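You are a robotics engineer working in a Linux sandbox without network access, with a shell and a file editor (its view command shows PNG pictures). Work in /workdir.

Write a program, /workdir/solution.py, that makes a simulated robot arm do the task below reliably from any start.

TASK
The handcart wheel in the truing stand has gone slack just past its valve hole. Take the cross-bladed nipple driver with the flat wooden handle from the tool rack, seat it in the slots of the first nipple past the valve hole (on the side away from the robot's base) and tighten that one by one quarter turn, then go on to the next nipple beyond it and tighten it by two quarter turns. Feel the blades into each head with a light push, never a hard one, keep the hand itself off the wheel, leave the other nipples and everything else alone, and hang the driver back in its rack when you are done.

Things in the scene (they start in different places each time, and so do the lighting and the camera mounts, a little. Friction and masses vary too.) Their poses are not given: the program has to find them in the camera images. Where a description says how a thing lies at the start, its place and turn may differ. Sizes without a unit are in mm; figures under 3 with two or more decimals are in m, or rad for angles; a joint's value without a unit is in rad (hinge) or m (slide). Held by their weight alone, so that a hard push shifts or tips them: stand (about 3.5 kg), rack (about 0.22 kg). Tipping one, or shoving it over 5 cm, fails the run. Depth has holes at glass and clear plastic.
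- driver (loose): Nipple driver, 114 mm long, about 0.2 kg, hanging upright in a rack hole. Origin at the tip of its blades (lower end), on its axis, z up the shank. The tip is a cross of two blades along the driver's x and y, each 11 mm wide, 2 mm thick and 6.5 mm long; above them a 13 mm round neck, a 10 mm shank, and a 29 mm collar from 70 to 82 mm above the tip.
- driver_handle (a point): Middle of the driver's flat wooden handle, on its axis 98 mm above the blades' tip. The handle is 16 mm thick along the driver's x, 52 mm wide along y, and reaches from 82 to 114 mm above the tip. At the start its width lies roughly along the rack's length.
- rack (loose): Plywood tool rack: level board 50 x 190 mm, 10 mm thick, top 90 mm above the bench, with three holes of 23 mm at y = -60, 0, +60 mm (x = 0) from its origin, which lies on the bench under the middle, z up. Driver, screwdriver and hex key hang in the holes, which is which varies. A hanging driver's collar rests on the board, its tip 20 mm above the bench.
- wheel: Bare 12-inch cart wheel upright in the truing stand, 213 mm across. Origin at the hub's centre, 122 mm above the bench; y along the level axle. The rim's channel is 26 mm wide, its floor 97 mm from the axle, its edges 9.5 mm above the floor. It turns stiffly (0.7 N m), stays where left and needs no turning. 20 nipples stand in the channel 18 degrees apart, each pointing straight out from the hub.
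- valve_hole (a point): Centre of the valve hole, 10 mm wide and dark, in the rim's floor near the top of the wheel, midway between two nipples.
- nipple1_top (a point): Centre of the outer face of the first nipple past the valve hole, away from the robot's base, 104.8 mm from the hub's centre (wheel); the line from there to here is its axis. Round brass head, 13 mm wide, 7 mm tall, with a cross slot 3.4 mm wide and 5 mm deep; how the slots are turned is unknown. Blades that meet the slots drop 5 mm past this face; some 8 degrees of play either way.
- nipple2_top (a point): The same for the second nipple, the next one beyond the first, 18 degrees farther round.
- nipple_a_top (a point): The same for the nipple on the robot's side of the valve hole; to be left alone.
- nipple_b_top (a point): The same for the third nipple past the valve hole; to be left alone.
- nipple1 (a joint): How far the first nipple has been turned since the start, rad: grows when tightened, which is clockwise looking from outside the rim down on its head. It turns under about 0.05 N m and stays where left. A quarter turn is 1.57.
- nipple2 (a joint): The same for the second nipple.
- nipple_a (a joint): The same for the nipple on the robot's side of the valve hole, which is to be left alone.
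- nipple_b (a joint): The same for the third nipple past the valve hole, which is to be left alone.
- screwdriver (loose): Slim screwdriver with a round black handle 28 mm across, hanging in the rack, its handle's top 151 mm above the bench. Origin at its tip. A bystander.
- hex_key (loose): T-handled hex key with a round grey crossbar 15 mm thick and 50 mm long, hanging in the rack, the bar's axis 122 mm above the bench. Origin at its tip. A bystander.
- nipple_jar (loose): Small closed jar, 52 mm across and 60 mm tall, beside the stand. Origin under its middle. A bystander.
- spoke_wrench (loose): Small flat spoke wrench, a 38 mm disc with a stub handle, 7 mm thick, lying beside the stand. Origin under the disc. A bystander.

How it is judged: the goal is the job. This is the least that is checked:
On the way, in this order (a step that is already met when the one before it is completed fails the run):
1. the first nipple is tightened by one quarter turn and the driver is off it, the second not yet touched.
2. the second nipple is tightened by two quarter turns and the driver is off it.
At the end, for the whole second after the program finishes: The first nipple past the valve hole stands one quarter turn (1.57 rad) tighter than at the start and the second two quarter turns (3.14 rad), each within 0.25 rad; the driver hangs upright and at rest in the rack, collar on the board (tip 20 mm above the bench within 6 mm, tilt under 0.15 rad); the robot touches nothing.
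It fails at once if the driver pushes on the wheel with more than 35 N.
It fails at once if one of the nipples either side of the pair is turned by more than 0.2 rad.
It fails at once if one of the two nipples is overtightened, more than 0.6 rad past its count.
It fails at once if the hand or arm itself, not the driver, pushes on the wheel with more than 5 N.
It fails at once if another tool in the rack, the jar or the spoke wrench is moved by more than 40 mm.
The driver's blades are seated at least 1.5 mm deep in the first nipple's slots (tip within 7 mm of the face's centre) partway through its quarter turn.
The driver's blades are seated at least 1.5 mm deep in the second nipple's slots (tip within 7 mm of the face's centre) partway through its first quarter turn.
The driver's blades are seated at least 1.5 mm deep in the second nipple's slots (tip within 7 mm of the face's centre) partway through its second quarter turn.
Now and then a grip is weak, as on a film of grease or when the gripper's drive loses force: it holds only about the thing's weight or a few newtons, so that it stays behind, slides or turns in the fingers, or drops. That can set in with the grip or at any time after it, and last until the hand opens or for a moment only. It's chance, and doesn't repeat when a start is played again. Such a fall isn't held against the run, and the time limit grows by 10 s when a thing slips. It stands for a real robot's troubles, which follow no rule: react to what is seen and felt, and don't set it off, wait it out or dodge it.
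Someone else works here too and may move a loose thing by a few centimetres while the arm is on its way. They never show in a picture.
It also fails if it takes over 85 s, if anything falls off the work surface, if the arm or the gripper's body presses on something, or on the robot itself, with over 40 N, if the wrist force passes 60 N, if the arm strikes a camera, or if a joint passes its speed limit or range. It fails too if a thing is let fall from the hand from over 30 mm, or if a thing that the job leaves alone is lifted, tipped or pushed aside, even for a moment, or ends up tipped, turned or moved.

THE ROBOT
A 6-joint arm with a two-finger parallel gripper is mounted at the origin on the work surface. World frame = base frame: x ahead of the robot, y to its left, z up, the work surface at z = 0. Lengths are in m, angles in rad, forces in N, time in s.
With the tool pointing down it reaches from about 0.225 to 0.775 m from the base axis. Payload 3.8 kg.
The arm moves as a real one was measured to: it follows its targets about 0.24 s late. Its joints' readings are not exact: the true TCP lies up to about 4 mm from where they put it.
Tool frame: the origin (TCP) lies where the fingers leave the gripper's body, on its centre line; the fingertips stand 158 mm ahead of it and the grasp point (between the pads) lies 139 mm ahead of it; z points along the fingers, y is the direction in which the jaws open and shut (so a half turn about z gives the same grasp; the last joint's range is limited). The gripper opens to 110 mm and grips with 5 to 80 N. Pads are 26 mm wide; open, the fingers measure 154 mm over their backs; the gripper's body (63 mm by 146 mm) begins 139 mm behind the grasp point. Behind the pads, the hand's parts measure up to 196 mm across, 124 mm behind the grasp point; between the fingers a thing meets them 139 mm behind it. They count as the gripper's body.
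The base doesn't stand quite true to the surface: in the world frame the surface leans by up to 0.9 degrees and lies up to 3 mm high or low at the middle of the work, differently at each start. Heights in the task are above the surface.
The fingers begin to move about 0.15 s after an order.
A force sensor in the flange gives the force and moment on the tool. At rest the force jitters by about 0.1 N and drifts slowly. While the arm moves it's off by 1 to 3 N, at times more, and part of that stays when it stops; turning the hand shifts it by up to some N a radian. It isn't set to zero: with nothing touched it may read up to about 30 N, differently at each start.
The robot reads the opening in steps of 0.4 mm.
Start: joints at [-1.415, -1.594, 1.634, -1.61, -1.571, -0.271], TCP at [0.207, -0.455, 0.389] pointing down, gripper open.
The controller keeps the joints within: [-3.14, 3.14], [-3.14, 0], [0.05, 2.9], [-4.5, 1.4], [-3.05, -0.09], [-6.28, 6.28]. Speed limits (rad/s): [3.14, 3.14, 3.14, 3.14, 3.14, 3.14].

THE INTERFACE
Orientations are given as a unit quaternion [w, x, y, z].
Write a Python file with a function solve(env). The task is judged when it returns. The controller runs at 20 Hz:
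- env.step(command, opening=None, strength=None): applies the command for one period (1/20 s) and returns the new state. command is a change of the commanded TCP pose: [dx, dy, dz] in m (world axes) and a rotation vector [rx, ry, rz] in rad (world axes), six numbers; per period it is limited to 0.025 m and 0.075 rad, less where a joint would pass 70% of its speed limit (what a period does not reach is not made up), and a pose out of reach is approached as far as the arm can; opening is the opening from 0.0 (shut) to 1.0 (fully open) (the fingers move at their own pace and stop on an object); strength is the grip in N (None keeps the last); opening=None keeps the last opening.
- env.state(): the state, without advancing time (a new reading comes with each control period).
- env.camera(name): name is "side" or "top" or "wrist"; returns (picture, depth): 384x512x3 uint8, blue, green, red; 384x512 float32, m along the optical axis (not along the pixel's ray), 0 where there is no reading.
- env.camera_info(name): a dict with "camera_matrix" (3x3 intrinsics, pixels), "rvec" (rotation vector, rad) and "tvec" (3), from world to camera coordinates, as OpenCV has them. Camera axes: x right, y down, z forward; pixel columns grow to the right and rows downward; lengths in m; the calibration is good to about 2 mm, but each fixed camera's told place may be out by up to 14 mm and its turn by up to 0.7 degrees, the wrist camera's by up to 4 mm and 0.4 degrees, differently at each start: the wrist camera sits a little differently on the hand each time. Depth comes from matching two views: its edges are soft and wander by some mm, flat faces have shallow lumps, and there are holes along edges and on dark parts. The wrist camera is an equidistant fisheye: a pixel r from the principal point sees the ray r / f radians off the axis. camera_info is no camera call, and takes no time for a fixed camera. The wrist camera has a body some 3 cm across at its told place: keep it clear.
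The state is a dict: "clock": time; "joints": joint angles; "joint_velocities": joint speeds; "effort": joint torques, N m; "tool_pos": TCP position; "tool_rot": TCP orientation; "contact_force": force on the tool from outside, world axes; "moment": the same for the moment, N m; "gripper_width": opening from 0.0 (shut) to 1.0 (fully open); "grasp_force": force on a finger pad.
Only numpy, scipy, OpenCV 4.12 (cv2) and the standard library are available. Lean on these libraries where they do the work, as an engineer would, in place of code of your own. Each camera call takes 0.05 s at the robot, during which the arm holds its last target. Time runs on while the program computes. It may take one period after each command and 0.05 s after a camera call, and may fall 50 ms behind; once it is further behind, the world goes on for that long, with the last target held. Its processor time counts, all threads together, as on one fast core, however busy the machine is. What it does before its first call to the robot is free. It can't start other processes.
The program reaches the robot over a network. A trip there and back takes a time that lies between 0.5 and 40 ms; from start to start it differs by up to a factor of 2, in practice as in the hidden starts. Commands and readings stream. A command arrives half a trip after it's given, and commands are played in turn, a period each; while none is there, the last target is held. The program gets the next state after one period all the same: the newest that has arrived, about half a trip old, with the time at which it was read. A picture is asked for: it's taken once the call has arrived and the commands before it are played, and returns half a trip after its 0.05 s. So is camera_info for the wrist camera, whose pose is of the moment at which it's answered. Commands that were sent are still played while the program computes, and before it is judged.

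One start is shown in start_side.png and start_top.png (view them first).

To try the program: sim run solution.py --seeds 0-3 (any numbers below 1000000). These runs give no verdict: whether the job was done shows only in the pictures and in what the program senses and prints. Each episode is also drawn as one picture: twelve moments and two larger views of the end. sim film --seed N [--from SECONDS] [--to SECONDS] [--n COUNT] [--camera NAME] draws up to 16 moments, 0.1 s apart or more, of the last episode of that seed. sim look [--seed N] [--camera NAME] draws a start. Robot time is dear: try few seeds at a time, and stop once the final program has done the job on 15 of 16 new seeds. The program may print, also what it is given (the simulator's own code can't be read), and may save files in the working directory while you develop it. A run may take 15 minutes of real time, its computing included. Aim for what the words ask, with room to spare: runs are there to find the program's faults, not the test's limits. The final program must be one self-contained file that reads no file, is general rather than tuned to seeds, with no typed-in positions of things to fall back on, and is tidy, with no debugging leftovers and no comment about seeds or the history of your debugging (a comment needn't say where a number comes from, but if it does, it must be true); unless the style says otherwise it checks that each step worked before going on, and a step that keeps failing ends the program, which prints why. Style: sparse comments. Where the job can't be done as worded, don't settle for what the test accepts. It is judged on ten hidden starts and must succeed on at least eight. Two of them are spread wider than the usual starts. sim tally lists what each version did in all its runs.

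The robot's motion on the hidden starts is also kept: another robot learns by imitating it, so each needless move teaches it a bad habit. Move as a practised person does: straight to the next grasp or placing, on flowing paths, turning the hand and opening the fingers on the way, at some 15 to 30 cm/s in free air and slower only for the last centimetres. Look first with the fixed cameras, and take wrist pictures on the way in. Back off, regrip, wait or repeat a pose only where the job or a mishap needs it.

View /workdir/start_side.png

View /workdir/start_top.png

```bash
cd /workdir; ls -la; sim --help; nproc; python3 -c "import numpy,scipy,cv2;print(numpy.__version__,scipy.__version__,cv2.__version__)"; python3 -c "import matplotlib"
```

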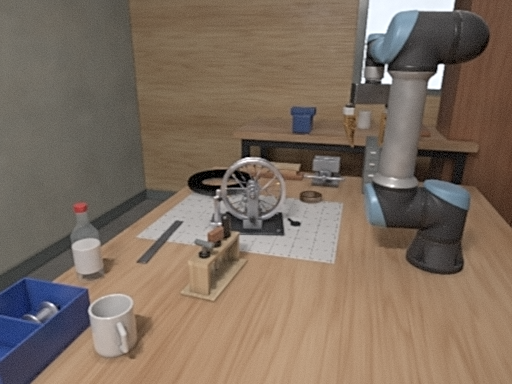

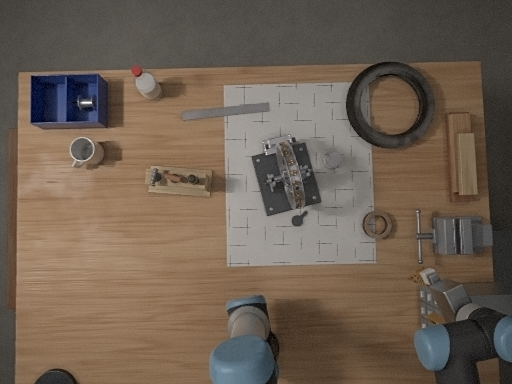

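```text
total 572
drwxr-xr-x  3 agent agent   4096 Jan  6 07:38 .
drwxr-xr-x 23 root  root    4096 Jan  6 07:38 ..
drwxr-xr-x  2 agent agent   4096 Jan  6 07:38 pics
-rw-r--r--  1 agent agent 297464 Jan  1  1970 start_side.png
-rw-r--r--  1 agent agent 271024 Jan  1  1970 start_top.png
usage: sim [-h] {run,look,film,tally} ...

positional arguments:
  {run,look,film,tally}

options:
  -h, --help            show this help message and exit
4
2.3.5 1.16.1 4.12.0
Traceback (most recent call last):
  File "<string>", line 1, in <module>
    import matplotlib
ModuleNotFoundError: No module named 'matplotlib'
```

```bash
cd /workdir; sim run --help; sim look --help; sim film --help; sim tally --help; ls pics
mkdir -p data
cat > cap.py <<'E'
import numpy as np, pickle, time, os
def solve(env):
    d={}
    d['state']=env.state()
    print(d['state'])
    for n in ['top','side','wrist']:
        d[n]=env.camera(n); d[n+'_info']=env.camera_info(n)
        print(n,d[n+'_info'],env.state()['clock'])
    print([a for a in dir(env) if not a.startswith('_')])
    pickle.dump(d,open('/workdir/data/cap_%d.pkl'%time.time_ns(),'wb'))
E
sim run cap.py --seeds 0-5; ls data pics
```

```text
usage: sim run [-h] [--seeds SEEDS] [--film] program

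positional arguments:
  program

options:
  -h, --help     show this help message and exit
  --seeds SEEDS
  --film
usage: sim look [-h] [--seed SEED] [--camera CAMERA]

options:
  -h, --help       show this help message and exit
  --seed SEED
  --camera CAMERA
usage: sim film [-h] [--seed SEED] [--from START] [--to STOP] [--n N]
                [--camera CAMERA]

options:
  -h, --help       show this help message and exit
  --seed SEED
  --from START
  --to STOP
  --n N
  --camera CAMERA
usage: sim tally [-h] [program]

positional arguments:
  program

options:
  -h, --help  show this help message and exit
seed 0: ran (1.47 s)
  peaks (forces smoothed over 0.04 s; joint_speed as a share of its limit): {'wrist_N': 0.02, 'joint_speed': 0.0}
  printed:
    {'clock': 0.0, 'joints': array([-1.415328, -1.594308,  1.633848, -1.610292, -1.5708  , -0.271356]), 'joint_velocities': array([ 0.00172561, -0.00065429, -0.00257881, -0.00082447, -0.00242646,
           -0.00010915]), 'effort': array([-1.37522012e-01, -2.31177758e+01, -2.45830652e+01, -2.85037281e+00,
           -3.22153907e-03,  8.32855116e-03]), 'tool_pos': array([ 0.20697001, -0.45513545,  0.38888246]), 'tool_rot': array([-1.61097083e-05,  5.41302999e-01,  8.40827606e-01,  1.53318817e-05]), 'contact_force': array([  6.19256221,  11.93451895, -19.99238631]), 'moment': array([ 0.43218642, -0.40321813, -0.10546932]), 'grasp_force': 0.0, 'gripper_width': 0.9999004524886879}
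    top {'camera_matrix': array([[388.74833498,   0.        , 247.29624876],
           [  0.        , 388.74833498, 193.55148171],
           [  0.        ,   0.        ,   1.        ]]), 'rvec': array([ 2.17163125, -2.20061483,  0.06224986]), 'tvec': array([0.02610919, 0.53787671, 1.26127293])} 0.0583
    side {'camera_matrix': array([[388.8896309 ,   0.        , 253.93526199],
           [  0.        , 388.8896309 , 197.55954936],
           [  0.        ,   0.        ,   1.        ]]), 'rvec': array([ 0.35017984, -2.44526623,  1.71042828]), 'tvec': array([0.51171693, 0.18210571, 1.08732485])} 0.1083
    wrist {'camera_matrix': array([[316.17948745,   0.        , 255.38524689],
           [  0.        , 316.17948745, 193.7449508 ],
           [  0.        ,   0.        ,   1.        ]]), 'rvec': array([-0.6519937 ,  3.01155435,  0.3179171 ]), 'tvec': array([0.02165917, 0.46227999, 0.56122169])} 0.175
    ['IKError', 'camera', 'camera_info', 'state', 'step']
seed 1: ran (1.47 s)
  peaks (forces smoothed over 0.04 s; joint_speed as a share of its limit): {'wrist_N': 0.03, 'joint_speed': 0.0}
  printed:
    {'clock': 0.0, 'joints': array([-1.415292, -1.594284,  1.6338  , -1.610316, -1.570788, -0.271284]), 'joint_velocities': array([-0.00024973,  0.00062657, -0.00228323, -0.00025233,  0.00256632,
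            0.00200554]), 'effort': array([ 3.03872800e-01, -2.34509083e+01, -2.45469394e+01, -2.82835287e+00,
            5.51321534e-02,  1.93311387e-02]), 'tool_pos': array([ 0.20699157, -0.45514681,  0.3888969 ]), 'tool_rot': array([4.33072615e-06, 5.41318134e-01, 8.40817863e-01, 1.39706772e-06]), 'contact_force': array([  1.78620277, -11.35441416,  -5.15468362]), 'moment': array([-0.13002366, -0.0114046 , -0.00056062]), 'grasp_force': 0.0, 'gripper_width': 0.9999004524886879}
    top {'camera_matrix': array([[388.74833498,   0.        , 247.29624876],
           [  0.        , 388.74833498, 193.55148171],
           [  0.        ,   0.        ,   1.        ]]), 'rvec': array([ 2.16508102, -2.20917267,  0.06130862]), 'tvec': array([0.05405383, 0.52462703, 1.27563796])} 0.0583
    side {'camera_matrix': array([[388.8896309 ,   0.        , 253.93526199],
           [  0.        , 388.8896309 , 197.55954936],
           [  0.        ,   0.        ,   1.        ]]), 'rvec': array([ 0.30017138, -2.44370032,  1.70568685]), 'tvec': array([0.51589284, 0.16746324, 1.1101804 ])} 0.1167
    wrist {'camera_matrix': array([[316.17948745,   0.        , 255.38524689],
           [  0.        , 316.17948745, 193.7449508 ],
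           [  0.        ,   0.        ,   1.        ]]), 'rvec': array([-0.6519936 ,  3.01155423,  0.31791722]), 'tvec': array([0.02165931, 0.46227954, 0.56122328])} 0.175
    ['IKError', 'camera', 'camera_info', 'state', 'step']
seed 2: ran (1.47 s)
  peaks (forces smoothed over 0.04 s; joint_speed as a share of its limit): {'wrist_N': 0.04, 'joint_speed': 0.0}
  printed:
    {'clock': 0.0, 'joints': array([-1.415256, -1.594284,  1.633824, -1.610292, -1.570824, -0.27126 ]), 'joint_velocities': array([-0.00116367, -0.00124156,  0.00105542,  0.00139004,  0.0012561 ,
           -0.00227363]), 'effort': array([-2.40291388e-01, -2.30962145e+01, -2.45895644e+01, -2.85498960e+00,
           -9.93379875e-03, -1.49771904e-02]), 'tool_pos': array([ 0.20700001, -0.45513131,  0.3888827 ]), 'tool_rot': array([-2.50727612e-05,  5.41313088e-01,  8.40821110e-01,  7.35012951e-06]), 'contact_force': array([ -0.46271207,  -4.34573985, -17.15077512]), 'moment': array([-0.04690162,  0.24749771, -0.05955999]), 'grasp_force': 0.0, 'gripper_width': 0.9999004524886879}
    top {'camera_matrix': array([[388.74833498,   0.        , 247.29624876],
           [  0.        , 388.74833498, 193.55148171],
           [  0.        ,   0.        ,   1.        ]]), 'rvec': array([ 2.20397487, -2.17385673,  0.09680582]), 'tvec': array([0.01173508, 0.54316573, 1.28155212])} 0.0583
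    side {'camera_matrix': array([[388.8896309 ,   0.        , 253.93526199],
           [  0.        , 388.8896309 , 197.55954936],
           [  0.        ,   0.        ,   1.        ]]), 'rvec': array([ 0.33159733, -2.4480044 ,  1.67076681]), 'tvec': array([0.53270949, 0.17527147, 1.11659783])} 0.1083
    wrist {'camera_matrix': array([[316.17948745,   0.        , 255.38524689],
           [  0.        , 316.17948745, 193.7449508 ],
           [  0.        ,   0.        ,   1.        ]]), 'rvec': array([-0.65199373,  3.01155434,  0.31791739]), 'tvec': array([0.02166458, 0.46227816, 0.56122234])} 0.175
    ['IKError', 'camera', 'camera_info', 'state', 'step']
seed 3: ran (1.47 s)
  peaks (forces smoothed over 0.04 s; joint_speed as a share of its limit): {'wrist_N': 0.05, 'joint_speed': 0.0}
  printed:
    {'clock': 0.0, 'joints': array([-1.41528 , -1.594296,  1.6338  , -1.610292, -1.570752, -0.271296]), 'joint_velocities': array([-1.17294913e-03,  1.21323641e-03,  5.92119642e-04,  1.30164296e-03,
            7.13293310e-06, -1.42024455e-03]), 'effort': array([-3.88074551e-01, -2.34653482e+01, -2.45644983e+01, -2.81083805e+00,
           -2.93235876e-02, -2.96553543e-03]), 'tool_pos': array([ 0.20700246, -0.45513627,  0.38890028]), 'tool_rot': array([1.37836679e-05, 5.41308044e-01, 8.40824358e-01, 1.78482650e-05]), 'contact_force': array([ 5.6261328 , -0.02674319,  0.51736036]), 'moment': array([-0.00631634, -0.0693145 , -0.03788892]), 'grasp_force': 0.0, 'gripper_width': 0.9999004524886879}
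    top {'camera_matrix': array([[388.74833498,   0.        , 247.29624876],
           [  0.        , 388.74833498, 193.55148171],
           [  0.        ,   0.        ,   1.        ]]), 'rvec': array([ 2.21507359, -2.16343764,  0.04922909]), 'tvec': array([0.02776758, 0.51175437, 1.28904227])} 0.0583
    side {'camera_matrix': array([[388.8896309 ,   0.        , 253.93526199],
           [  0.        , 388.8896309 , 197.55954936],
           [  0.        ,   0.        ,   1.        ]]), 'rvec': array([ 0.30782721, -2.39714232,  1.75021815]), 'tvec': array([0.49726541, 0.1945372 , 1.1143809 ])} 0.1167
    wrist {'camera_matrix': array([[316.17948745,   0.        , 255.38524689],
           [  0.        , 316.17948745, 193.7449508 ],
           [  0.        ,   0.        ,   1.        ]]), 'rvec': array([-0.65199375,  3.01155435,  0.31791701]), 'tvec': array([0.0216611 , 0.46227925, 0.56122278])} 0.175
    ['IKError', 'camera', 'camera_info', 'state', 'step']
seed 4: ran (1.47 s)
  peaks (forces smoothed over 0.04 s; joint_speed as a share of its limit): {'wrist_N': 0.02, 'joint_speed': 0.0}
  printed:
    {'clock': 0.0, 'joints': array([-1.415292, -1.594284,  1.633812, -1.61028 , -1.570788, -0.271308]), 'joint_velocities': array([-0.00022047,  0.00067457, -0.00087512, -0.00095556, -0.0011144 ,
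            0.00051311]), 'effort': array([ 2.55605229e-01, -2.35871683e+01, -2.45555272e+01, -2.81767782e+00,
            6.66029540e-03, -1.13928669e-02]), 'tool_pos': array([ 0.20699018, -0.45513792,  0.3888874 ]), 'tool_rot': array([-1.16293020e-05,  5.41308044e-01,  8.40824358e-01,  1.93212163e-05]), 'contact_force': array([-13.99750374,  -1.16697404,  -4.23618967]), 'moment': array([-0.00942699,  0.46500568, -0.07611386]), 'grasp_force': 0.0, 'gripper_width': 0.9999004524886879}
    top {'camera_matrix': array([[388.74833498,   0.        , 247.29624876],
           [  0.        , 388.74833498, 193.55148171],
           [  0.        ,   0.        ,   1.        ]]), 'rvec': array([ 2.18638455, -2.17297996,  0.05973959]), 'tvec': array([0.03998031, 0.53276365, 1.27460519])} 0.0583
    side {'camera_matrix': array([[388.8896309 ,   0.        , 253.93526199],
           [  0.        , 388.8896309 , 197.55954936],
           [  0.        ,   0.        ,   1.        ]]), 'rvec': array([ 0.30529396, -2.47579339,  1.71012769]), 'tvec': array([0.49400565, 0.18686574, 1.09984697])} 0.1083
    wrist {'camera_matrix': array([[316.17948745,   0.        , 255.38524689],
           [  0.        , 316.17948745, 193.7449508 ],
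           [  0.        ,   0.        ,   1.        ]]), 'rvec': array([-0.65199393,  3.01155434,  0.31791743]), 'tvec': array([0.02165759, 0.46227992, 0.56122371])} 0.175
    ['IKError', 'camera', 'camera_info', 'state', 'step']
seed 5: ran (1.48 s)
  peaks (forces smoothed over 0.04 s; joint_speed as a share of its limit): {'wrist_N': 0.04, 'joint_speed': 0.0}
  printed:
    {'clock': 0.0, 'joints': array([-1.41528 , -1.59432 ,  1.633812, -1.61034 , -1.570776, -0.271344]), 'joint_velocities': array([ 6.46800212e-04,  2.60740635e-03, -7.87325882e-04, -2.45395337e-03,
            1.21076979e-03,  1.76980212e-05]), 'effort': array([-2.31631277e-01, -2.30246810e+01, -2.46250006e+01, -2.84483399e+00,
           -2.73968116e-02,  9.68049510e-03]), 'tool_pos': array([ 0.20699826, -0.45513794,  0.38891074]), 'tool_rot': array([ 2.47716876e-05,  5.41287863e-01,  8.40837349e-01, -1.25374708e-05]), 'contact_force': array([  2.74449131, -14.04228646,  -2.74082147]), 'moment': array([-0.78408508, -0.23146093,  0.38725729]), 'grasp_force': 0.0, 'gripper_width': 0.9999004524886879}
    top {'camera_matrix': array([[388.74833498,   0.        , 247.29624876],
           [  0.        , 388.74833498, 193.55148171],
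           [  0.        ,   0.        ,   1.        ]]), 'rvec': array([ 2.16989934, -2.21691136,  0.07193986]), 'tvec': array([0.03165341, 0.52030311, 1.26534846])} 0.0583
    side {'camera_matrix': array([[388.8896309 ,   0.        , 253.93526199],
           [  0.        , 388.8896309 , 197.55954936],
           [  0.        ,   0.        ,   1.        ]]), 'rvec': array([ 0.28935725, -2.42256071,  1.68932967]), 'tvec': array([0.51133473, 0.18058496, 1.1028707 ])} 0.1167
    wrist {'camera_matrix': array([[316.17948745,   0.        , 255.38524689],
           [  0.        , 316.17948745, 193.7449508 ],
           [  0.        ,   0.        ,   1.        ]]), 'rvec': array([-0.65199376,  3.01155425,  0.31791687]), 'tvec': array([0.02166459, 0.46227848, 0.56122147])} 0.1833
    ['IKError', 'camera', 'camera_info', 'state', 'step']
6 run
data:
cap_1799221155195155167.pkl
cap_1799221155242719878.pkl
cap_1799221155273120293.pkl
cap_1799221155375033055.pkl
cap_1799221158627714912.pkl
cap_1799221158632004139.pkl

pics:
```

```bash
cd /workdir; cat > v.py <<'E'
import pickle,glob,cv2,numpy as np
from scipy.spatial.transform import Rotation as Rot
fs=sorted(glob.glob('data/cap_*'))
T=[];S=[];D=[]
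for f in fs:
    d=pickle.load(open(f,'rb'))
    T.append(cv2.resize(d['top'][0][90:270,120:380],None,fx=2.5,fy=2.5,interpolation=cv2.INTER_CUBIC))
    S.append(cv2.resize(d['side'][0][130:310,130:390],None,fx=2.5,fy=2.5,interpolation=cv2.INTER_CUBIC))
    z=d['top'][1][90:270,120:380]
    D.append(cv2.resize(cv2.applyColorMap(np.clip((1.32-z)/0.3*255,0,255).astype('u1')*(z>0),cv2.COLORMAP_TURBO),None,fx=2.5,fy=2.5,interpolation=cv2.INTER_NEAREST))
    for n in ['top','side','wrist']:
        i=d[n+'_info'];R=Rot.from_rotvec(i['rvec']).as_matrix();c=-R.T@i['tvec']
        print(n,c)
    Rt=Rot.from_quat(d['state']['tool_rot'],scalar_first=True).as_matrix()
    print(Rt.T@(c-d['state']['tool_pos']),Rt.T@R.T)
g=lambda L:np.vstack([np.hstack(L[:3]),np.hstack(L[3:])])
cv2.imwrite('pics/t.png',g(T));cv2.imwrite('pics/s.png',g(S));cv2.imwrite('pics/d.png',g(D))
z=d['wrist'][1]
cv2.imwrite('pics/w.png',np.hstack([d['wrist'][0],cv2.applyColorMap(np.clip(z/0.6*255,0,255).astype('u1'),cv2.COLORMAP_TURBO)]))
E
python3 v.py
```

View /workdir/pics/t.png

View /workdir/pics/s.png

View /workdir/pics/d.png

View /workdir/pics/w.png

```text
top [0.44449116 0.03517137 1.31861031]
side [0.24548843 1.08307806 0.5726845 ]
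wrist [ 0.25492568 -0.50940089  0.45239872]
[-0.06923746  0.0211601  -0.0635198 ] [[ 4.39640938e-04  9.77990569e-01  2.08648635e-01]
 [-9.99999768e-01  3.21494035e-04  6.00160658e-04]
 [ 5.19872172e-04 -2.08648850e-01  9.77990484e-01]]
top [0.44046472 0.02691146 1.31512743]
side [0.220217   1.09587409 0.52680817]
wrist [ 0.25492298 -0.50940326  0.45239905]
[-0.06923666  0.02115945 -0.06349755] [[ 4.51652597e-04  9.77979350e-01  2.08701189e-01]
 [-9.99999792e-01  3.45693493e-04  5.44181881e-04]
 [ 4.60052000e-04 -2.08701391e-01  9.77979303e-01]]
top [0.45726381 0.01138099 1.29289703]
side [0.24883958 1.06219041 0.53583805]
wrist [ 0.25492142 -0.50940455  0.4523978 ]
[-0.06924859  0.02118354 -0.06351818] [[ 4.63662218e-04  9.77989256e-01  2.08654739e-01]
 [-9.99999769e-01  3.49822685e-04  5.82489928e-04]
 [ 4.96676731e-04 -2.08654961e-01  9.77989193e-01]]
top [0.4457477  0.03684153 1.30589404]
side [0.25521377 1.08056991 0.54214803]
wrist [ 0.25492155 -0.50940443  0.45239939]
[-0.06923166  0.02117119 -0.06350194] [[ 4.27723042e-04  9.77978924e-01  2.08703239e-01]
 [-9.99999785e-01  3.14400883e-04  5.76155469e-04]
 [ 4.97851423e-04 -2.08703441e-01  9.77978847e-01]]
top [0.4439924  0.02831396 1.29417659]
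side [0.22727607 1.06886699 0.56237609]
wrist [ 0.25492579 -0.50940083  0.45239797]
[-0.0692401   0.02116171 -0.06348328] [[ 4.99648510e-04  9.77968623e-01  2.08751342e-01]
 [-9.99999751e-01  3.84449731e-04  5.92420680e-04]
 [ 4.99114439e-04 -2.08751586e-01  9.77968571e-01]]
top [0.44374336 0.02496244 1.30863387]
side [0.26866814 1.05170172 0.55710382]
wrist [ 0.25492017 -0.50940559  0.45239969]
[-0.06923839  0.0211662  -0.06351467] [[ 4.51532019e-04  9.77988551e-01  2.08658071e-01]
 [-9.99999780e-01  3.40341461e-04  5.68786372e-04]
 [ 4.85251567e-04 -2.08658282e-01  9.77988490e-01]]
```

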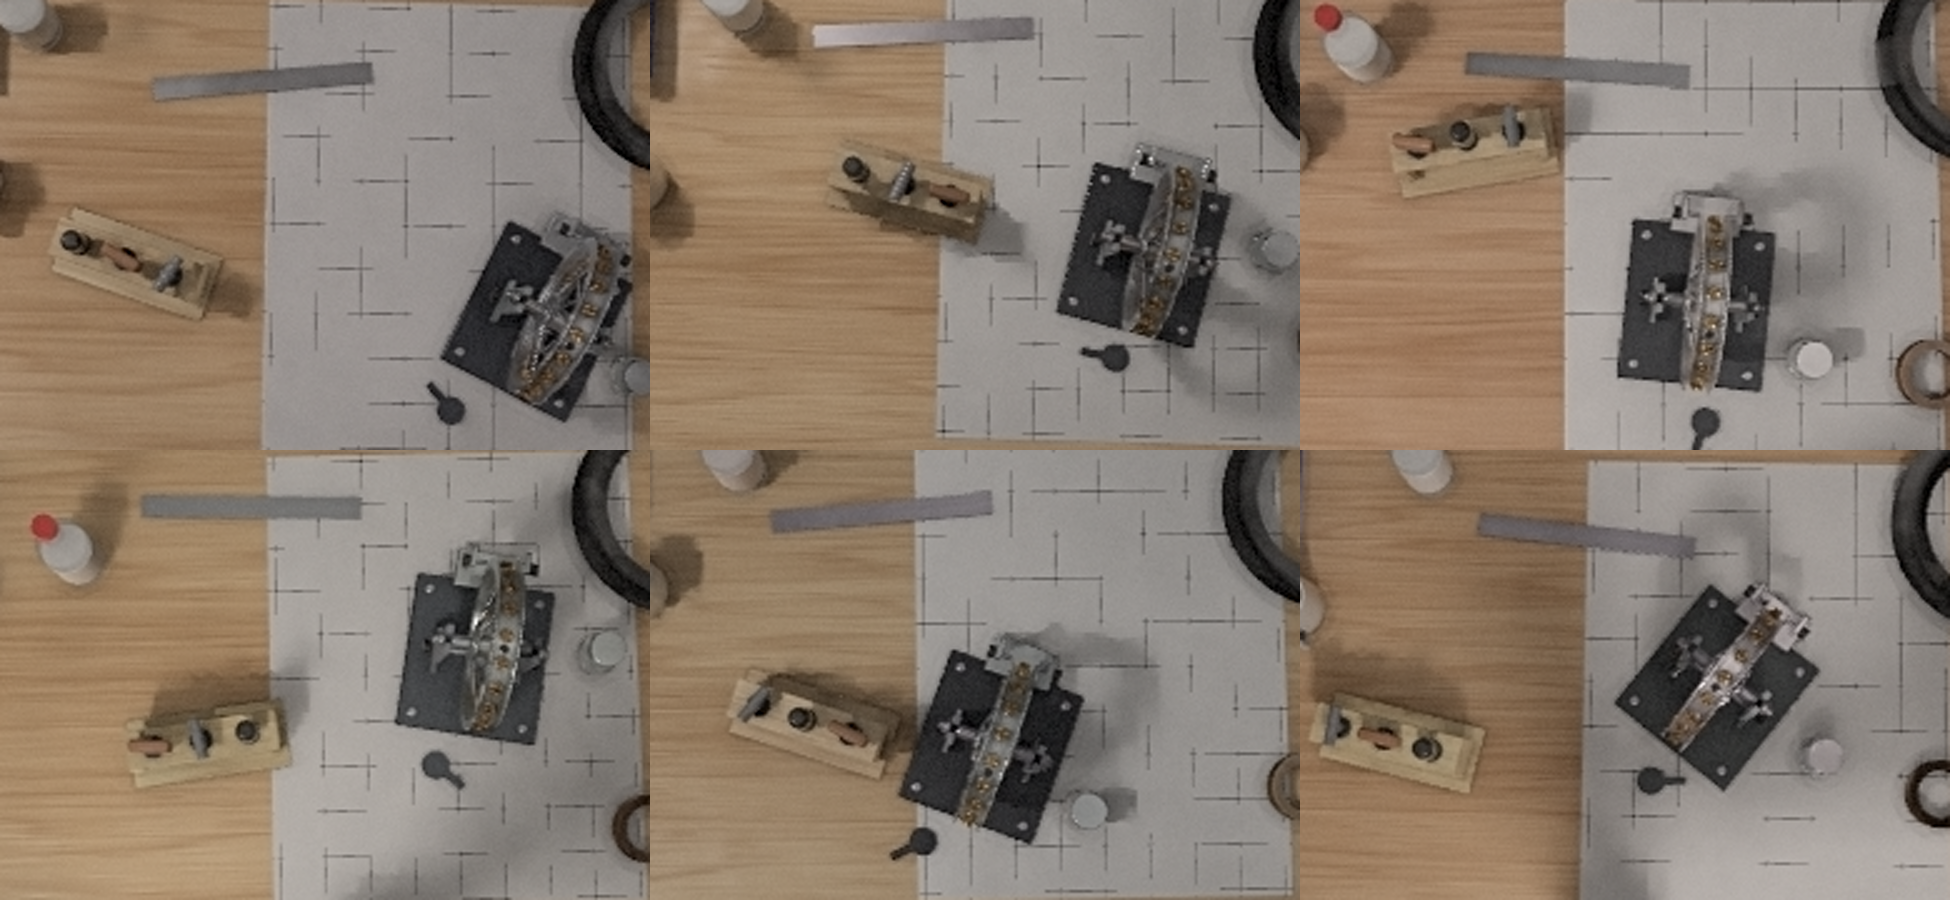

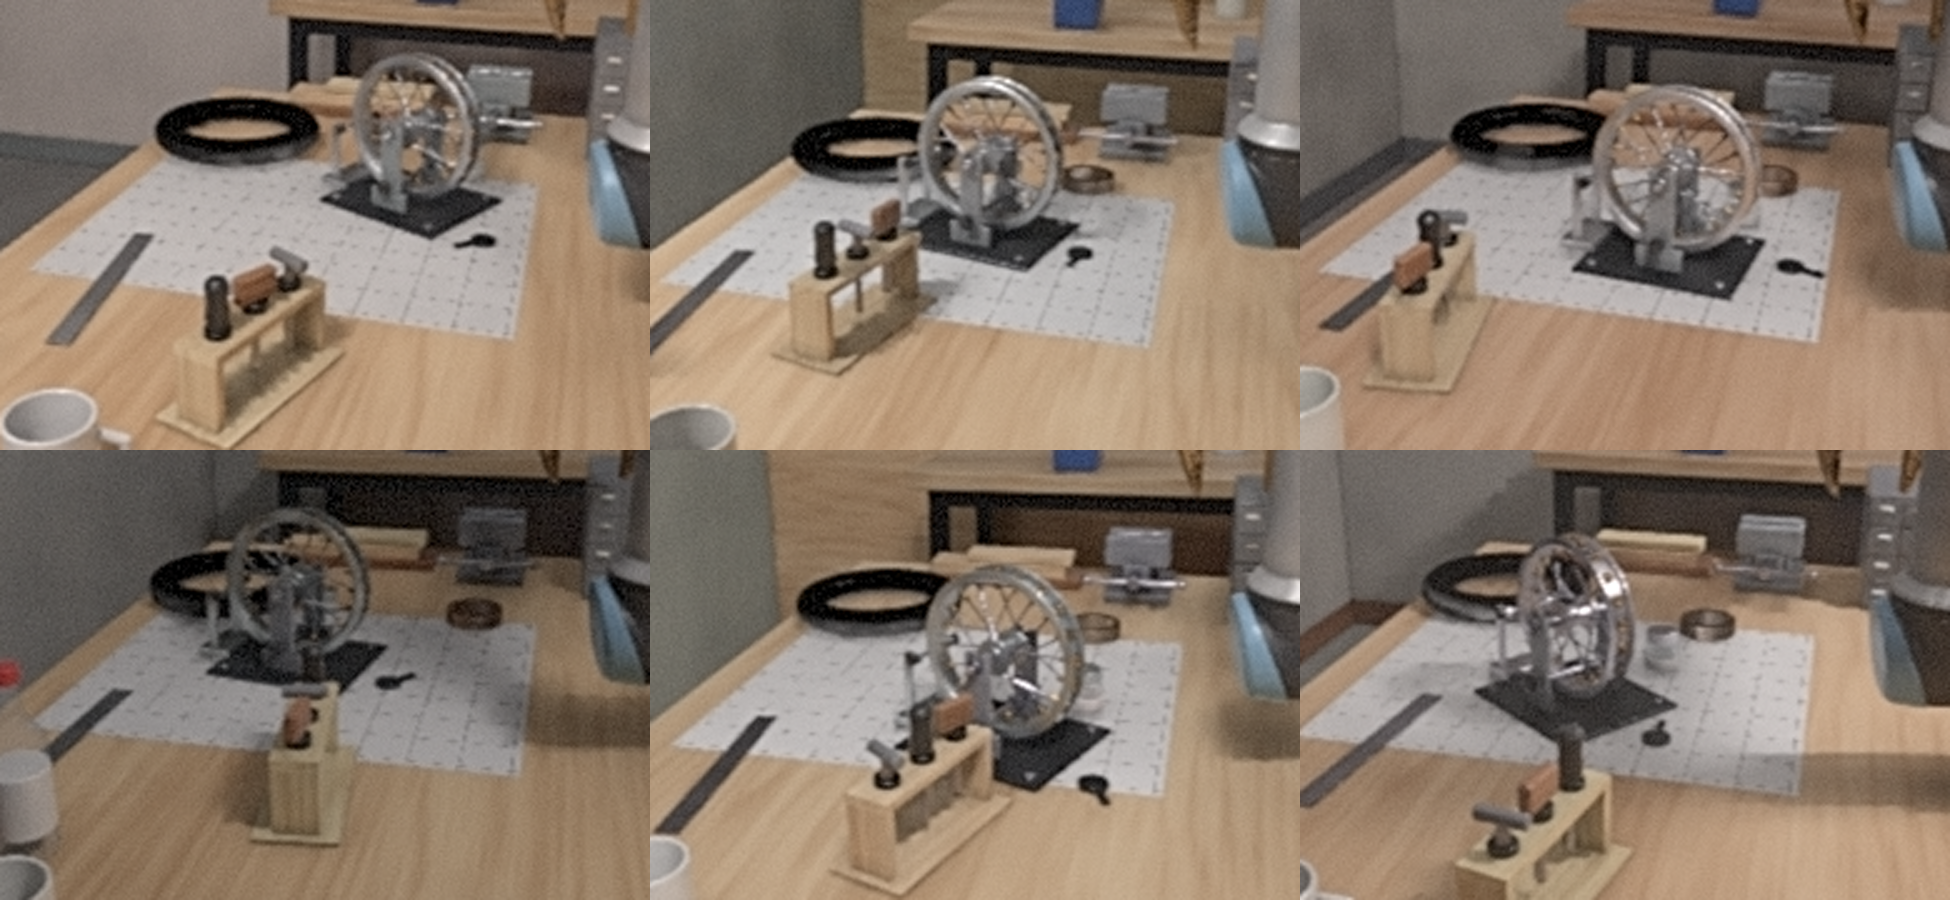

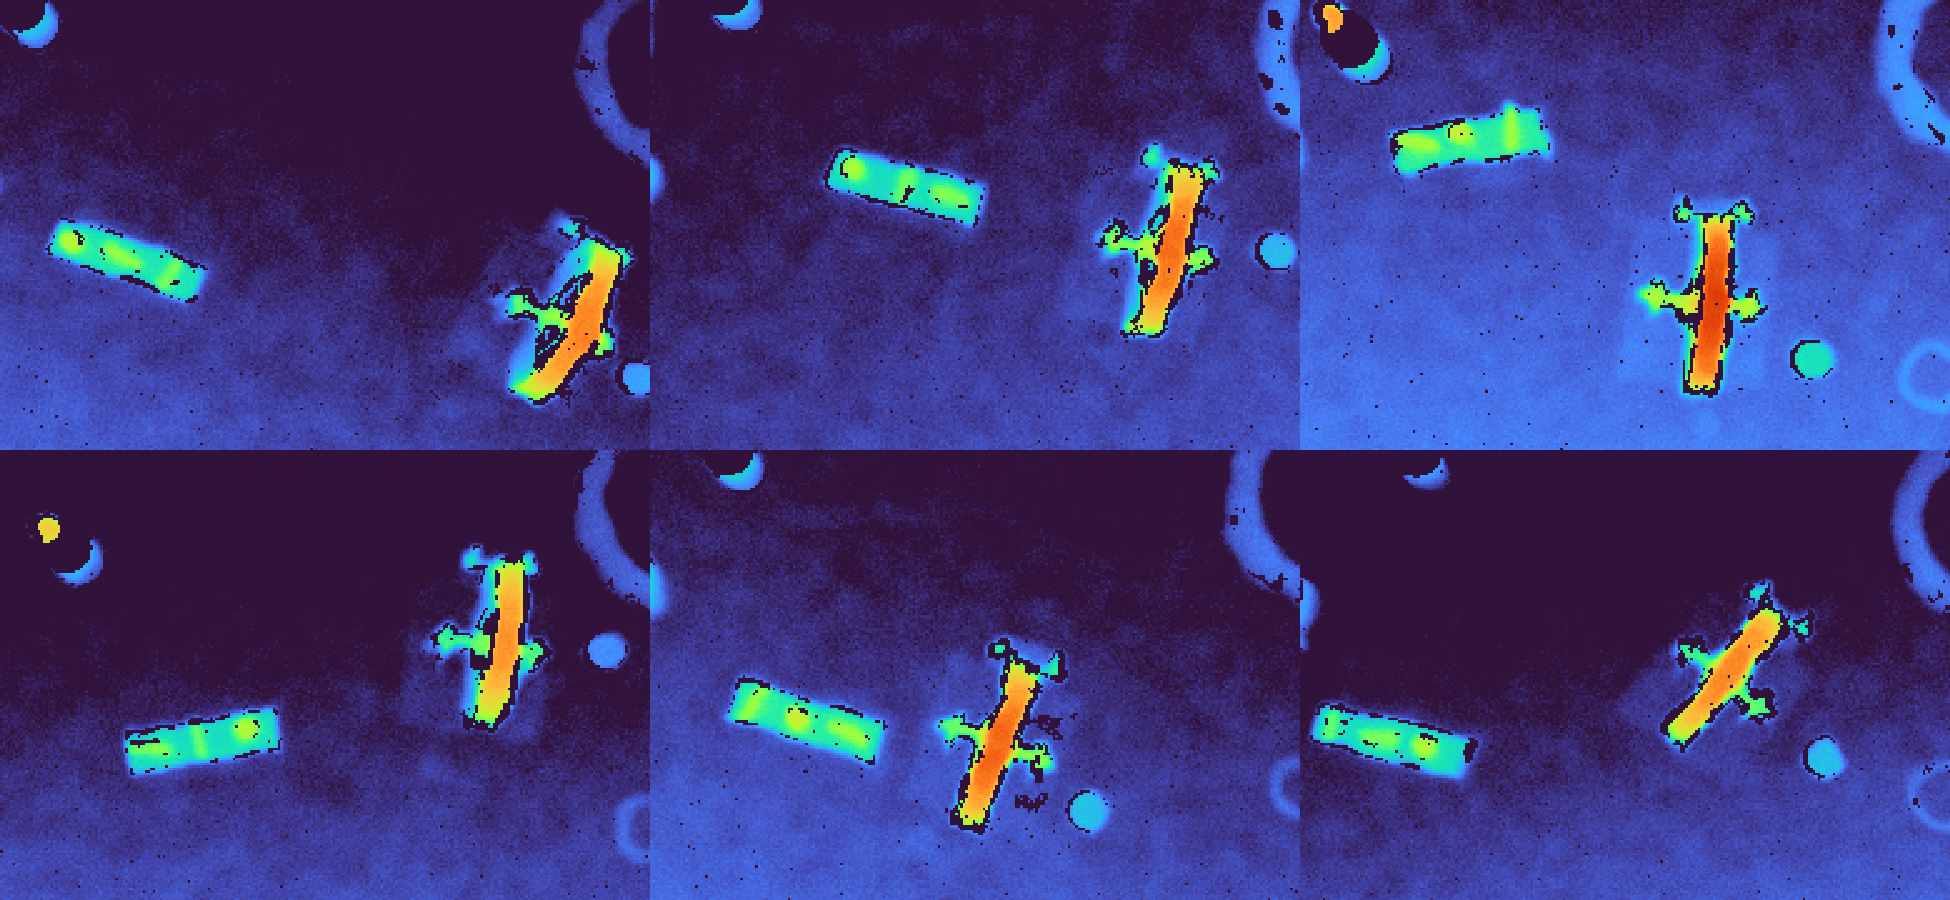

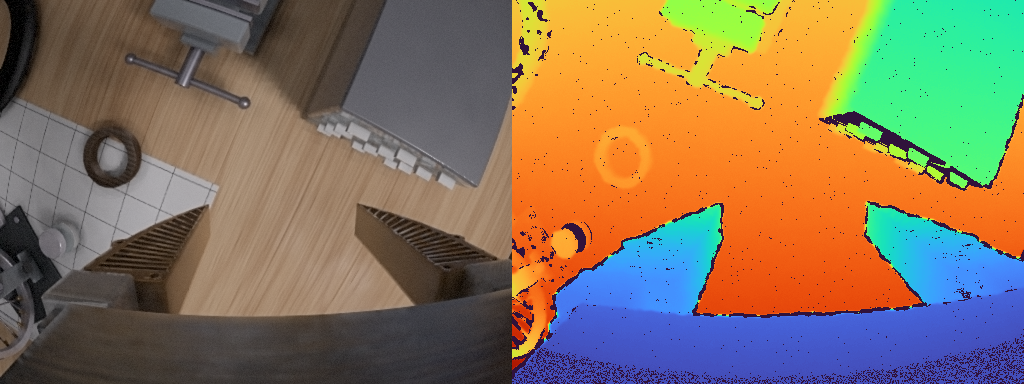

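```bash
cd /workdir; cat > c1.py <<'E'
import pickle,glob,cv2,numpy as np,time
from scipy.spatial.transform import Rotation as Rot
from scipy.optimize import least_squares
def survey(img,depth,info):
    K=info['camera_matrix'];R=Rot.from_rotvec(info['rvec']).as_matrix()
    v,u=np.indices(depth.shape)
    P=(np.dstack([(u-K[0,2])/K[0,0]*depth,(v-K[1,2])/K[1,1]*depth,depth])-info['tvec'])@R
    near=(depth>0)&(P[...,0]>0.15)&(P[...,0]<0.85)&(np.abs(P[...,1])<0.6)
    Q=P[near&(np.abs(P[...,2])<0.05)][::7]
    A=np.c_[Q[:,:2],np.ones(len(Q))];k=np.ones(len(Q),bool)
    for tol in (0.02,0.01,0.006,0.005):
        c=np.linalg.lstsq(A[k],Q[k,2],rcond=None)[0];k=np.abs(A@c-Q[:,2])<tol
    H=P[...,2]-(P[...,0]*c[0]+P[...,1]*c[1]+c[2])
    print('plane',c,c@[.45,0,1])
    out={}
    for name,lo,hi,size in (('wheel',0.17,0.25,(0.026,0.185)),('rack',0.07,0.16,(0.05,0.19))):
        m=(near&(H>lo)&(H<hi)).astype('u1')
        n,L=cv2.connectedComponents(cv2.morphologyEx(m,cv2.MORPH_CLOSE,np.ones((3,3))))
        best=None
        for i in range(1,n):
            s=(L==i)&(m>0)
            if s.sum()<150: continue
            q=P[s];(cx,cy),(a,b),ang=cv2.minAreaRect(q[:,:2].astype('f4'))
            ang=np.radians(ang+(90 if b>a else 0))
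            e=abs(min(a,b)-size[0])+abs(max(a,b)-size[1])
            print(name,s.sum(),np.round([cx,cy,a,b,np.degrees(ang),np.percentile(H[s],[50])[0],H[s].max(),e],3))
            if best is None or e<best[0]: best=(e,np.array([cx,cy]),ang)
        out[name]=best
    return out
if __name__=='__main__':
  for f in sorted(glob.glob('data/cap_*')):
    d=pickle.load(open(f,'rb'));survey(*d['top'],d['top_info'])
E
python3 c1.py
```

```text
plane [0.00817161 0.01301422 0.00373827] 0.007415490000121832
wheel 598 [ 4.59000e-01 -2.89000e-01  5.00000e-02  1.75000e-01  1.53883e+02
  2.09000e-01  2.25000e-01  3.40000e-02]
wheel 597 [1.8400e-01 2.7000e-02 6.8000e-02 1.1400e-01 9.0441e+01 2.2100e-01
 2.5000e-01 1.1300e-01]
rack 788 [5.3600e-01 2.6500e-01 1.8900e-01 5.0000e-02 7.1014e+01 9.5000e-02
 1.5100e-01 2.0000e-03]
rack 158 [ 5.43000e-01 -3.24000e-01  5.30000e-02  9.70000e-02  1.17707e+02
  9.80000e-02  1.58000e-01  9.60000e-02]
rack 152 [ 4.7200e-01 -2.5300e-01  4.7000e-02  6.3000e-02  9.0758e+01  1.2100e-01
  1.5900e-01  1.3000e-01]
rack 513 [ 3.7300e-01 -5.6300e-01  7.5000e-02  1.0200e-01  1.7992e+02  1.0900e-01
  1.3100e-01  1.1200e-01]
plane [ 0.0132422  -0.00437471  0.00227303] 0.008232023481505639
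wheel 567 [ 5.22000e-01 -1.96000e-01  3.80000e-02  1.78000e-01  1.69939e+02
  2.04000e-01  2.22000e-01  1.90000e-02]
wheel 532 [1.8000e-01 1.8000e-02 1.1800e-01 5.9000e-02 8.9734e+01 2.2300e-01
 2.5000e-01 1.0000e-01]
rack 841 [6.0000e-01 1.2400e-01 1.9300e-01 5.2000e-02 7.7526e+01 9.4000e-02
 1.5100e-01 5.0000e-03]
rack 179 [ 5.39000e-01 -1.63000e-01  6.80000e-02  7.00000e-02  1.69892e+02
  1.20000e-01  1.60000e-01  1.39000e-01]
rack 416 [ 0.358 -0.586  0.103  0.027  0.009  0.108  0.13   0.11 ]
plane [-0.00264166  0.0101133   0.00573205] 0.004543300597425247
wheel 567 [ 4.78000e-01 -9.20000e-02  3.60000e-02  1.77000e-01  1.73052e+02
  2.06000e-01  2.27000e-01  1.80000e-02]
wheel 672 [1.8500e-01 2.9000e-02 1.0700e-01 6.9000e-02 8.9489e+01 2.1800e-01
 2.5000e-01 1.2100e-01]
rack 880 [6.89000e-01 2.06000e-01 6.30000e-02 1.88000e-01 1.01266e+02 9.40000e-02
 1.49000e-01 1.60000e-02]
rack 299 [ 5.38000e-01 -7.20000e-02  8.20000e-02  1.67000e-01  1.51069e+02
  1.10000e-01  1.60000e-01  5.50000e-02]
rack 534 [ 0.364 -0.571  0.105  0.058  0.732  0.114  0.131  0.092]
plane [-1.55520551e-02  9.34981195e-03  9.87604241e-05] -0.006899664390320323
wheel 538 [ 5.99000e-01 -1.78000e-01  3.50000e-02  1.73000e-01  1.69031e+02
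  2.06000e-01  2.24000e-01  2.00000e-02]
wheel 636 [1.7600e-01 4.2000e-02 1.1400e-01 5.1000e-02 8.9966e+01 2.1400e-01
 2.5000e-01 9.6000e-02]
rack 302 [ 6.53000e-01 -1.78000e-01  6.30000e-02  1.69000e-01  1.43897e+02
  1.11000e-01  1.60000e-01  3.30000e-02]
rack 816 [4.8600e-01 1.9400e-01 4.9000e-02 1.9300e-01 9.8527e+01 9.3000e-02
 1.5400e-01 4.0000e-03]
rack 685 [ 0.349 -0.551  0.11   0.098  0.315  0.118  0.131  0.127]
plane [-0.00105309  0.0131109  -0.00866347] -0.009137357571582213
wheel 562 [ 4.7300e-01 -1.1000e-02  3.7000e-02  1.7400e-01  1.5989e+02  2.0500e-01
  2.2500e-01  2.1000e-02]
wheel 575 [1.780e-01 3.000e-02 5.400e-02 1.080e-01 9.105e+01 2.200e-01 2.500e-01
 1.050e-01]
rack 852 [5.090e-01 2.270e-01 1.860e-01 5.000e-02 7.165e+01 9.400e-02 1.520e-01
 4.000e-03]
rack 556 [ 0.362 -0.587  0.096  0.087 49.066  0.113  0.131  0.131]
plane [-0.01266201 -0.00260245  0.00398591] -0.0017119913617830032
wheel 560 [ 5.6600e-01 -8.6000e-02  3.6000e-02  1.7000e-01  1.4403e+02  2.0500e-01
  2.2500e-01  2.5000e-02]
wheel 622 [1.7500e-01 3.0000e-02 5.0000e-02 1.0600e-01 9.0044e+01 2.1500e-01
 2.5000e-01 1.0300e-01]
rack 807 [4.8900e-01 3.3600e-01 1.9600e-01 5.0000e-02 7.6336e+01 9.7000e-02
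 1.5300e-01 6.0000e-03]
rack 586 [ 0.345 -0.574  0.109  0.053  0.144  0.115  0.129  0.083]
```

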